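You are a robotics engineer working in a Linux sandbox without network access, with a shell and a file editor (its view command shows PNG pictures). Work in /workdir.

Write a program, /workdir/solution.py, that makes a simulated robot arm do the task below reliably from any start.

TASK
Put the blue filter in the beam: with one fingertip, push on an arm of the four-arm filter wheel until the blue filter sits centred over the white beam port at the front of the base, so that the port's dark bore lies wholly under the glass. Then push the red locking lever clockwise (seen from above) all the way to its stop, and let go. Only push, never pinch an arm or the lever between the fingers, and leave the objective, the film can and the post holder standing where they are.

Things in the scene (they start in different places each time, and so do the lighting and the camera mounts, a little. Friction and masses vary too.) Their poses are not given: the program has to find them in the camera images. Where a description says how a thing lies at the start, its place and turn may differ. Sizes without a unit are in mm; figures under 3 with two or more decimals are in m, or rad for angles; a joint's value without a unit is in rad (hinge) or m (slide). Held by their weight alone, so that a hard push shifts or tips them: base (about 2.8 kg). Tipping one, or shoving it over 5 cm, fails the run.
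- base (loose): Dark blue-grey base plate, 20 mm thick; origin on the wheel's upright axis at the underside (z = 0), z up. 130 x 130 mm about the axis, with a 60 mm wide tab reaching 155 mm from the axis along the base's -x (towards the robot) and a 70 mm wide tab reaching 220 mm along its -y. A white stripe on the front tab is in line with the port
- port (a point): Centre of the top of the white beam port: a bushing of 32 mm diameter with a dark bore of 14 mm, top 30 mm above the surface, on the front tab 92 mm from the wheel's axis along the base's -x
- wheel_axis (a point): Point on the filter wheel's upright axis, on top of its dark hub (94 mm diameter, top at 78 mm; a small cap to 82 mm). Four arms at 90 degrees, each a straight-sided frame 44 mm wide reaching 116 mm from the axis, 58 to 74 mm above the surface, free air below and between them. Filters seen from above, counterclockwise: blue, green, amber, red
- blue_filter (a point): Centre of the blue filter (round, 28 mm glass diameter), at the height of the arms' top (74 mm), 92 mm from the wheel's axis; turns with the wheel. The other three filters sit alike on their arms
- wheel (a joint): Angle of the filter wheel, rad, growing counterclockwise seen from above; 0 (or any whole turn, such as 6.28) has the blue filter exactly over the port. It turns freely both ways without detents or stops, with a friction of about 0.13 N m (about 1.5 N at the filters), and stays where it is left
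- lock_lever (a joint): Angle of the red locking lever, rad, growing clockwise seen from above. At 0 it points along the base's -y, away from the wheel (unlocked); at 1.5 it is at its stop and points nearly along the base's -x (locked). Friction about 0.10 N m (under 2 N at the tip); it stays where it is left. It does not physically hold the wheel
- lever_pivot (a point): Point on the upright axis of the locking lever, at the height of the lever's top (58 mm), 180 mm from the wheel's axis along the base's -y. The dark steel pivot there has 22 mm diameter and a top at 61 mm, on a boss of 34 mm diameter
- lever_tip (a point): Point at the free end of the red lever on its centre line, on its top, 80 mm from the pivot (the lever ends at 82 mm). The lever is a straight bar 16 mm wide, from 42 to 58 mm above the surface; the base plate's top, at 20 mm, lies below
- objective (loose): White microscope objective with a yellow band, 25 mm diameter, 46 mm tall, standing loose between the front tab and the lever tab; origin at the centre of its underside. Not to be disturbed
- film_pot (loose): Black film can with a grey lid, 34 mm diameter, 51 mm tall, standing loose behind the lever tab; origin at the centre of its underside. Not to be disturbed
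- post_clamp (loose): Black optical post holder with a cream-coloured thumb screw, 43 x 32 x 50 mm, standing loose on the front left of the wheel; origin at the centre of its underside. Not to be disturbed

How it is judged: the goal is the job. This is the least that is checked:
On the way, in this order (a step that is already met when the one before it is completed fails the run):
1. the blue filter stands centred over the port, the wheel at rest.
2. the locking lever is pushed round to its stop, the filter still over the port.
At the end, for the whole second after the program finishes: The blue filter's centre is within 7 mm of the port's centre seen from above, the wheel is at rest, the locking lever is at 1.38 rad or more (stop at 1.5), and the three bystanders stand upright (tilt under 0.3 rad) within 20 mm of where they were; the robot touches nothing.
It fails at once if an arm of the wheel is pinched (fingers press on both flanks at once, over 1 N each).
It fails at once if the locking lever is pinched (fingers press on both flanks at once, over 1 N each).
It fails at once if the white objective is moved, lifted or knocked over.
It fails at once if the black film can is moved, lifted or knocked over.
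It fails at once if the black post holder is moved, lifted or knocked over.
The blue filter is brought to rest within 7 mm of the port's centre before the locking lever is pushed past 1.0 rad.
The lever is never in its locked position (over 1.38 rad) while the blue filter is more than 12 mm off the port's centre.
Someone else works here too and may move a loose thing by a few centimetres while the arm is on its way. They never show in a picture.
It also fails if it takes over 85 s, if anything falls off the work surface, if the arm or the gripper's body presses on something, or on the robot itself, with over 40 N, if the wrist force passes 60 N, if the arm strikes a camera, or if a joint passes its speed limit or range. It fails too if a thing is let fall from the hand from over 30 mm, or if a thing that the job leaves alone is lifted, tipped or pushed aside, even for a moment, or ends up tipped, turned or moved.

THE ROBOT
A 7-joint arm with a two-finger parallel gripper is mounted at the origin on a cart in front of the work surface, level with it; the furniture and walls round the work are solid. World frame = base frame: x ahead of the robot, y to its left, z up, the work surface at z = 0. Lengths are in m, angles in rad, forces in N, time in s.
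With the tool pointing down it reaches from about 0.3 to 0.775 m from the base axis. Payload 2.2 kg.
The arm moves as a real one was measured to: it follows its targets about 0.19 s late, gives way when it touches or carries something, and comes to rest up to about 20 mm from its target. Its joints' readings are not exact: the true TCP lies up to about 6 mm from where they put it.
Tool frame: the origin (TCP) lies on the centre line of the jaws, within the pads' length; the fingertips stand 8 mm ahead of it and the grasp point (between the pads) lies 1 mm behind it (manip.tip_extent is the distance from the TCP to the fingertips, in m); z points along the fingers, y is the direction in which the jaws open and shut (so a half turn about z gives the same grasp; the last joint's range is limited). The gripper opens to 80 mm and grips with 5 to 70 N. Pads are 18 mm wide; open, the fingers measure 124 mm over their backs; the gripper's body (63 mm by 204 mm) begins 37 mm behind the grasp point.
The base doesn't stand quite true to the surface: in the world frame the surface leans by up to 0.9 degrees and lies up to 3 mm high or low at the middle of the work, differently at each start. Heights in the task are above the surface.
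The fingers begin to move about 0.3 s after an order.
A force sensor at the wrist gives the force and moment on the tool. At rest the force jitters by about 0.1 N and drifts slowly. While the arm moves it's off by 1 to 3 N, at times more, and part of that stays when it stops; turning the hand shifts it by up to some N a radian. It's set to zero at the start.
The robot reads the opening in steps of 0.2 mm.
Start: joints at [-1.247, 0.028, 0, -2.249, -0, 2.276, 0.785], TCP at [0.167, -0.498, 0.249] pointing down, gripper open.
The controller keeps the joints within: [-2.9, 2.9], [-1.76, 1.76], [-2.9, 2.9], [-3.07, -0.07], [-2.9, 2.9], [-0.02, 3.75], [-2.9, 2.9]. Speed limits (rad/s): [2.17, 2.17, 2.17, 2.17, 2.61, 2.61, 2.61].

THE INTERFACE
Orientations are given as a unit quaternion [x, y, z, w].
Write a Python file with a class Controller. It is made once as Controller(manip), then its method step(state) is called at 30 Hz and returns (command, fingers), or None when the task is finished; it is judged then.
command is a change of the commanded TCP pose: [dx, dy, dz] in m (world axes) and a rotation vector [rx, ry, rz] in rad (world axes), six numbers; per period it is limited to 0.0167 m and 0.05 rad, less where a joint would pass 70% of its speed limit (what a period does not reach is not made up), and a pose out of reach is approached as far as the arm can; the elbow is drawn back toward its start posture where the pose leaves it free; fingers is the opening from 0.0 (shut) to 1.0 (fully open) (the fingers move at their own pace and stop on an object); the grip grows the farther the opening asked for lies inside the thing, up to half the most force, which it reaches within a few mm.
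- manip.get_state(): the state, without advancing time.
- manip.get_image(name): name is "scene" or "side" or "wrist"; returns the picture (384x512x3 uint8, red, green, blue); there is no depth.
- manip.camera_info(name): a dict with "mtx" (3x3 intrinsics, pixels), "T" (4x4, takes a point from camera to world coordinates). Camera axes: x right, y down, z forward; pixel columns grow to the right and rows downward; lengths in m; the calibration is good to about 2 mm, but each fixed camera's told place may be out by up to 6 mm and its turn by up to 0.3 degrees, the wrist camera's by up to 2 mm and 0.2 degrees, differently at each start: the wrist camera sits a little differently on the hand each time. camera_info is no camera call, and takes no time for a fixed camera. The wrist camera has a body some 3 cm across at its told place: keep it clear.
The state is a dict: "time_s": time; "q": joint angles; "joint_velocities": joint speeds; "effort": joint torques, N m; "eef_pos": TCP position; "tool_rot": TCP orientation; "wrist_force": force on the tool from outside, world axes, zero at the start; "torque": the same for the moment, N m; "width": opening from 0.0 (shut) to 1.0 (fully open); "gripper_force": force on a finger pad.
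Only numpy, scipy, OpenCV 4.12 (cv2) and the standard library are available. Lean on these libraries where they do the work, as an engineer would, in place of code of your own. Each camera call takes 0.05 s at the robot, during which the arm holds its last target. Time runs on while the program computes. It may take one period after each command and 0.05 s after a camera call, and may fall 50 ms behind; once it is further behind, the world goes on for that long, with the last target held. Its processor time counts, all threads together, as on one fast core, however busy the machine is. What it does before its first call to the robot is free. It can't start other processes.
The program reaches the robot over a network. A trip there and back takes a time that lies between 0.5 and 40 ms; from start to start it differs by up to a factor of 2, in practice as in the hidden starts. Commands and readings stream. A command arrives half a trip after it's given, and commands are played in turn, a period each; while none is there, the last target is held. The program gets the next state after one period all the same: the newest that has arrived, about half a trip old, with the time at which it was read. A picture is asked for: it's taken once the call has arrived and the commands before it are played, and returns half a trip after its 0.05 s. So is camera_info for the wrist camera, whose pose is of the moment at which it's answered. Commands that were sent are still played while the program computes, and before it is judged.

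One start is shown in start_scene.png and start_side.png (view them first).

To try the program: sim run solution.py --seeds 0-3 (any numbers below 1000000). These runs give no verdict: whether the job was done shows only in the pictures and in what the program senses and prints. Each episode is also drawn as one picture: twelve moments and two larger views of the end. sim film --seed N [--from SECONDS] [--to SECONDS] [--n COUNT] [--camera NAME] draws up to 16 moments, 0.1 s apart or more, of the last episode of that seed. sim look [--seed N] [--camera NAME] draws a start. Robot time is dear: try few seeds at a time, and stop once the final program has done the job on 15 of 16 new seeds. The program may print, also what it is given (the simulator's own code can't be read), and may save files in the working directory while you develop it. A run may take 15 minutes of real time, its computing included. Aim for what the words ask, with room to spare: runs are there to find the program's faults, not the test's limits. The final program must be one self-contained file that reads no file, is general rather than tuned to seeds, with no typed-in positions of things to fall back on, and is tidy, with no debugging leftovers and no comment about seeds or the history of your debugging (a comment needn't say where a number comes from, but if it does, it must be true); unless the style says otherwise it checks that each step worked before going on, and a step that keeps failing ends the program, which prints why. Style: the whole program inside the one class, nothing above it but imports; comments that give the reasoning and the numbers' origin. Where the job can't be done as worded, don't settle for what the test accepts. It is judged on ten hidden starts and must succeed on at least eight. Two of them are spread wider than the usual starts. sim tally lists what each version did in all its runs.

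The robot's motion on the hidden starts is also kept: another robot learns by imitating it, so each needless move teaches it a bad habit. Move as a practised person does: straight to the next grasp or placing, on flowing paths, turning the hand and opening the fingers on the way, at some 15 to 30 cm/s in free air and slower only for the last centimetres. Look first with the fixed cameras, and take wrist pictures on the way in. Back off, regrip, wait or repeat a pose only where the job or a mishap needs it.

View /workdir/start_scene.png

View /workdir/start_side.png

```bash
cd /workdir; ls -la; sim --help; sim run --help; sim look --help; sim film --help; nproc; python3 -c "import cv2, scipy, numpy; print(cv2.__version__, scipy.__version__, numpy.__version__)"
```

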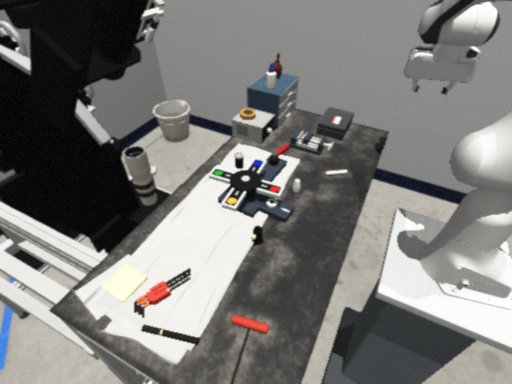

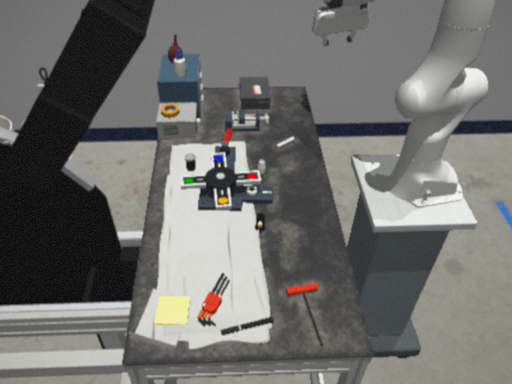

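```text
total 652
drwxr-xr-x  3 agent agent   4096 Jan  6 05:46 .
drwxr-xr-x 23 root  root    4096 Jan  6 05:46 ..
drwxr-xr-x  2 agent agent   4096 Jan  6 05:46 pics
-rw-r--r--  1 agent agent 327325 Jan  1  1970 start_scene.png
-rw-r--r--  1 agent agent 324003 Jan  1  1970 start_side.png
usage: sim [-h] {run,look,film,tally} ...

positional arguments:
  {run,look,film,tally}

options:
  -h, --help            show this help message and exit
usage: sim run [-h] [--seeds SEEDS] [--film] program

positional arguments:
  program

options:
  -h, --help     show this help message and exit
  --seeds SEEDS
  --film
usage: sim look [-h] [--seed SEED] [--camera CAMERA]

options:
  -h, --help       show this help message and exit
  --seed SEED
  --camera CAMERA
usage: sim film [-h] [--seed SEED] [--from START] [--to STOP] [--n N]
                [--camera CAMERA]

options:
  -h, --help       show this help message and exit
  --seed SEED
  --from START
  --to STOP
  --n N
  --camera CAMERA
4
4.12.0 1.16.1 2.3.5
```

```bash
cd /workdir; ls pics; for s in 0 1 2; do sim look --seed $s; done; sim look --seed 0 --camera wrist; ls pics; sim tally
```

```text
picture: /workdir/pics/look_1.png
picture: /workdir/pics/look_2.png
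picture: /workdir/pics/look_3.png
picture: /workdir/pics/look_4.png
look_1.png
look_2.png
look_3.png
look_4.png
no runs yet
```

View /workdir/pics/look_1.png

View /workdir/pics/look_2.png

View /workdir/pics/look_4.png

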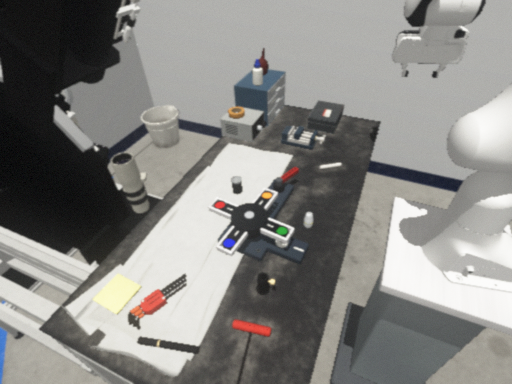

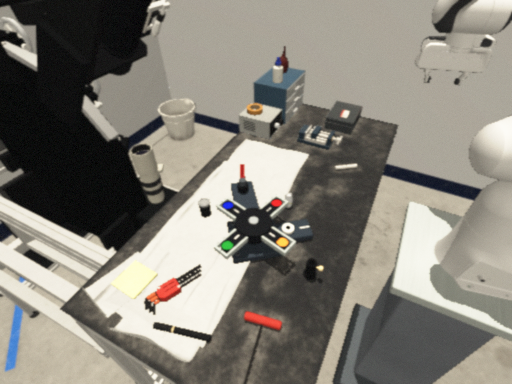

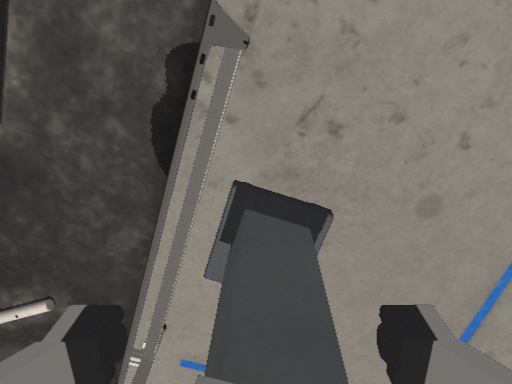

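```bash
cd /workdir; mkdir -p data; cat > probe.py <<'E'
import numpy as np, cv2, pickle, os, glob
class Controller:
    def __init__(s, m):
        s.m=m
    def step(s, st):
        d={'st':st,'tip':s.m.tip_extent}
        for c in ('scene','side','wrist'):
            d[c]=(s.m.get_image(c), s.m.camera_info(c))
        n=len(glob.glob('/workdir/data/p*.pkl'))
        pickle.dump(d,open(f'/workdir/data/p{n}.pkl','wb'))
        np.set_printoptions(precision=4,suppress=True)
        if n==0:
            print(st, [a for a in dir(s.m) if a[0]!='_'])
            for c in ('scene','side','wrist'): print(d[c][1])
        return None
E
sim run probe.py --seeds 0; ls data; sim run probe.py --seeds 1-9; ls data
```

```text
seed 0: ran (1.47 s)
  peaks (forces smoothed over 0.04 s; joint_speed as a share of its limit): {'wrist_N': 0.06, 'joint_speed': 0.0}
  printed:
    {'time_s': 0.0, 'q': array([-1.2471,  0.035 ,  0.0001, -2.248 , -0.    ,  2.2763,  0.7854]), 'joint_velocities': array([-0.0029, -0.0017, -0.0028, -0.    ,  0.0016,  0.0043,  0.0002]), 'effort': array([ -0.0828, -30.0561,  -0.0314,  21.5565,   0.4779,   2.485 ,
            -0.1213]), 'eef_pos': array([ 0.1669, -0.4974,  0.2456]), 'tool_rot': array([ 0.8118, -0.5839, -0.0027, -0.002 ]), 'wrist_force': array([0., 0., 0.]), 'torque': array([-0.0043, -0.0028, -0.0065]), 'gripper_force': 0.0, 'width': 0.9988819875776397} ['IKError', 'camera_info', 'get_image', 'get_state', 'tip_extent']
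    {'mtx': array([[301.9911,   0.    , 261.2378],
           [  0.    , 301.9911, 190.5127],
           [  0.    ,   0.    ,   1.    ]]), 'T': array([[-0.9209, -0.2541,  0.2957,  0.2487],
           [-0.3893,  0.6398, -0.6627,  0.5945],
           [-0.0208, -0.7253, -0.6881,  0.6514],
           [ 0.    ,  0.    ,  0.    ,  1.    ]])}
    {'mtx': array([[465.2207,   0.    , 245.3408],
           [  0.    , 465.2207, 186.0698],
           [  0.    ,   0.    ,   1.    ]]), 'T': array([[-0.9995,  0.0268, -0.017 ,  0.5311],
           [ 0.0306,  0.6737, -0.7384,  1.0213],
           [-0.0084, -0.7385, -0.6742,  0.973 ],
           [ 0.    ,  0.    ,  0.    ,  1.    ]])}
    {'mtx': array([[357.8569,   0.    , 263.0697],
           [  0.    , 357.8569, 192.446 ],
           [  0.    ,   0.    ,   1.    ]]), 'T': array([[-0.9481, -0.2972, -0.1134,  0.1874],
           [-0.3181,  0.8839,  0.3428, -0.5719],
           [-0.0016,  0.3611, -0.9325,  0.3303],
           [ 0.    ,  0.    ,  0.    ,  1.    ]])}
1 run
p0.pkl
seed 1: ran (1.48 s)
  peaks (forces smoothed over 0.04 s; joint_speed as a share of its limit): {'wrist_N': 0.05, 'joint_speed': 0.0}
seed 2: ran (1.48 s)
  peaks (forces smoothed over 0.04 s; joint_speed as a share of its limit): {'wrist_N': 0.09, 'joint_speed': 0.0}
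seed 3: ran (1.47 s)
  peaks (forces smoothed over 0.04 s; joint_speed as a share of its limit): {'wrist_N': 0.06, 'joint_speed': 0.0}
seed 4: ran (1.47 s)
  peaks (forces smoothed over 0.04 s; joint_speed as a share of its limit): {'wrist_N': 0.04, 'joint_speed': 0.0}
seed 5: ran (1.47 s)
  peaks (forces smoothed over 0.04 s; joint_speed as a share of its limit): {'wrist_N': 0.06, 'joint_speed': 0.0}
seed 6: ran (1.48 s)
  peaks (forces smoothed over 0.04 s; joint_speed as a share of its limit): {'wrist_N': 0.04, 'joint_speed': 0.0}
seed 7: ran (1.48 s)
  peaks (forces smoothed over 0.04 s; joint_speed as a share of its limit): {'wrist_N': 0.05, 'joint_speed': 0.0}
seed 8: ran (1.48 s)
  peaks (forces smoothed over 0.04 s; joint_speed as a share of its limit): {'wrist_N': 0.05, 'joint_speed': 0.0}
seed 9: ran (1.48 s)
  peaks (forces smoothed over 0.04 s; joint_speed as a share of its limit): {'wrist_N': 0.06, 'joint_speed': 0.0}
9 run
p0.pkl
p1.pkl
p2.pkl
p3.pkl
p4.pkl
p5.pkl
p6.pkl
p7.pkl
p8.pkl
p9.pkl
```

```bash
cd /workdir; cat > util.py <<'E'
import numpy as np, cv2, pickle
def ortho(img,info,z,x0,x1,y0,y1,res):
    # rows: x decreasing (up = far); cols: y decreasing
    xs=np.arange(x1,x0,-res); ys=np.arange(y1,y0,-res)
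    X,Y=np.meshgrid(xs,ys,indexing='ij')
    P=np.stack([X,Y,np.full_like(X,z)],-1)
    T=info['T']; c=(P-T[:3,3])@T[:3,:3]; u=c@info['mtx'].T
    return cv2.remap(img,(u[...,0]/u[...,2]).astype('f4'),(u[...,1]/u[...,2]).astype('f4'),cv2.INTER_CUBIC)
E
cat > v.py <<'E'
from util import *
for name,rng in (('a',range(0,5)),('b',range(5,10))):
  rows=[]
  for c in ('scene','side'):
    rows.append(np.hstack([ortho(*pickle.load(open(f'data/p{i}.pkl','rb'))[c],0.074,0.3,0.8,-0.4,0.2,0.0015) for i in rng]))
  cv2.imwrite(f'o{name}.png',np.vstack(rows)[...,::-1])
E
python3 v.py
```

View /workdir/oa.png

View /workdir/ob.png

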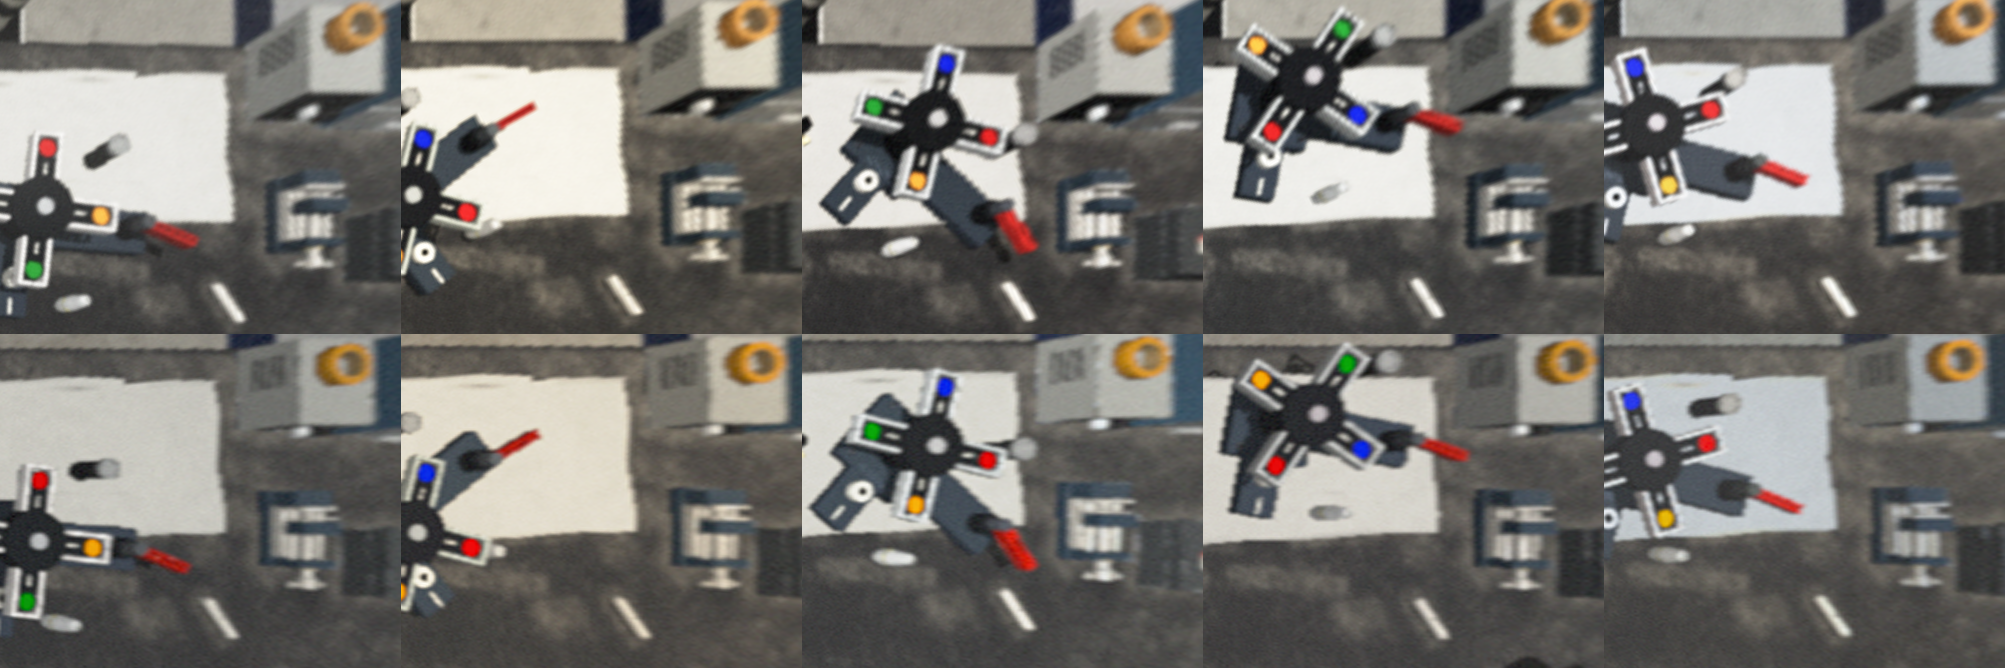

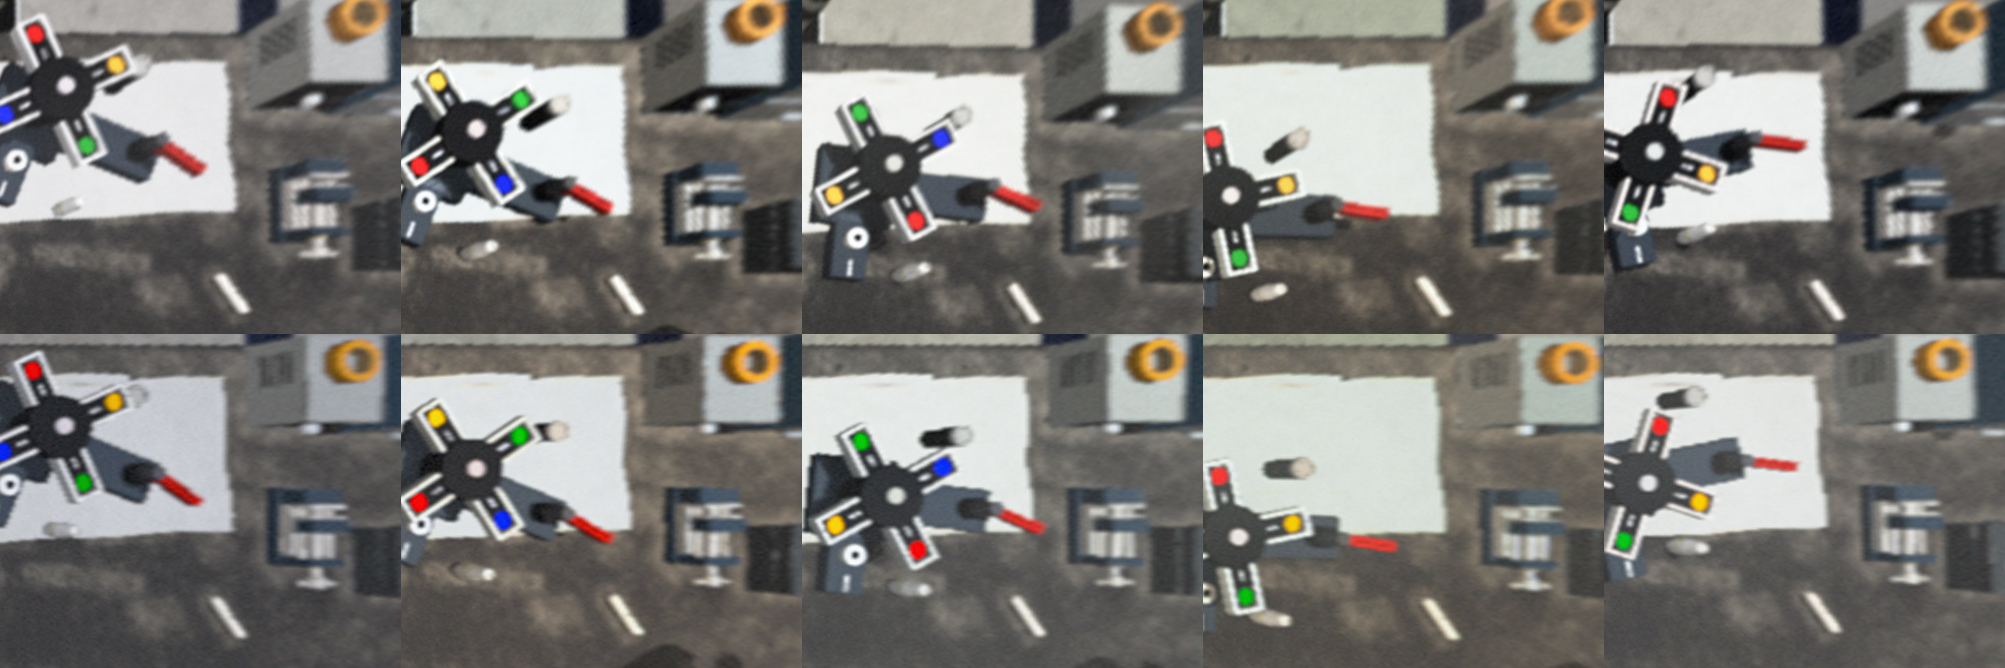

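```bash
cd /workdir; cat > v2.py <<'E'
from util import *
from scipy.spatial.transform import Rotation as R
np.set_printoptions(precision=4,suppress=True,linewidth=150)
rows=[]
for i in range(10):
    d=pickle.load(open(f'data/p{i}.pkl','rb')); st=d['st']
    T=np.eye(4);T[:3,:3]=R.from_quat(st['tool_rot']).as_matrix();T[:3,3]=st['eef_pos']
    H=np.linalg.inv(T)@d['wrist'][1]['T']
    print(st['eef_pos'],H[:3,3],R.from_matrix(H[:3,:3]).as_euler('xyz',degrees=True),d['wrist'][1]['mtx'][0,0],d['tip'],d['scene'][1]['T'][:3,3],d['side'][1]['T'][:3,3])
for c in ('scene','side'):
    r=[]
    for i in (0,2,6,9):
        d=pickle.load(open(f'data/p{i}.pkl','rb'));img,inf=d[c]
        p=inf['mtx']@(np.linalg.inv(inf['T'])@[0.56,0.06,0.05,1])[:3];u,v=(p[:2]/p[2]).astype(int)
        r.append(cv2.resize(img[v-62:v+62,u-62:u+62],None,fx=4,fy=4,interpolation=cv2.INTER_NEAREST))
    rows.append(np.hstack(r))
cv2.imwrite('o.png',np.vstack(rows)[...,::-1])
E
python3 v2.py
```

View /workdir/o.png

```text
[ 0.1669 -0.4974  0.2456] [ 0.0766  0.0043 -0.0852] [-20.7853  -0.0941  90.0035] 357.8569105011131 0.008 [0.2487 0.5945 0.6514] [0.5311 1.0213 0.973 ]
[ 0.1669 -0.4974  0.2456] [ 0.0766  0.0043 -0.0852] [-20.7854  -0.0941  90.0036] 357.8569105011131 0.008 [0.2727 0.6188 0.6493] [0.5607 1.0352 0.984 ]
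[ 0.1669 -0.4974  0.2456] [ 0.0766  0.0043 -0.0852] [-20.7855  -0.0942  90.0038] 357.8569105011131 0.008 [0.2421 0.5928 0.657 ] [0.5509 1.0191 0.99  ]
[ 0.167  -0.4974  0.2456] [ 0.0766  0.0043 -0.0852] [-20.7854  -0.094   90.0035] 357.8569105011131 0.008 [0.2437 0.6085 0.653 ] [0.5159 1.0226 0.9791]
[ 0.1669 -0.4974  0.2456] [ 0.0766  0.0043 -0.0852] [-20.7854  -0.0941  90.0037] 357.8569105011131 0.008 [0.2658 0.6239 0.6721] [0.5462 1.0382 0.9861]
[ 0.1669 -0.4974  0.2456] [ 0.0766  0.0043 -0.0852] [-20.7855  -0.0942  90.0036] 357.8569105011131 0.008 [0.2735 0.626  0.676 ] [0.5443 1.0217 0.9911]
[ 0.1669 -0.4974  0.2456] [ 0.0766  0.0043 -0.0852] [-20.7852  -0.0941  90.0038] 357.8569105011131 0.008 [0.2556 0.6192 0.6519] [0.5597 1.0116 0.9828]
[ 0.1669 -0.4974  0.2456] [ 0.0766  0.0043 -0.0852] [-20.7852  -0.0941  90.0035] 357.8569105011131 0.008 [0.2301 0.5987 0.6471] [0.5259 0.9986 0.9695]
[ 0.1669 -0.4974  0.2456] [ 0.0766  0.0043 -0.0852] [-20.7856  -0.0941  90.0034] 357.8569105011131 0.008 [0.2371 0.6202 0.6648] [0.5645 1.0387 0.9775]
[ 0.1669 -0.4974  0.2456] [ 0.0766  0.0043 -0.0852] [-20.7857  -0.0942  90.0039] 357.8569105011131 0.008 [0.2516 0.6355 0.6435] [0.5594 1.0148 0.9629]
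```

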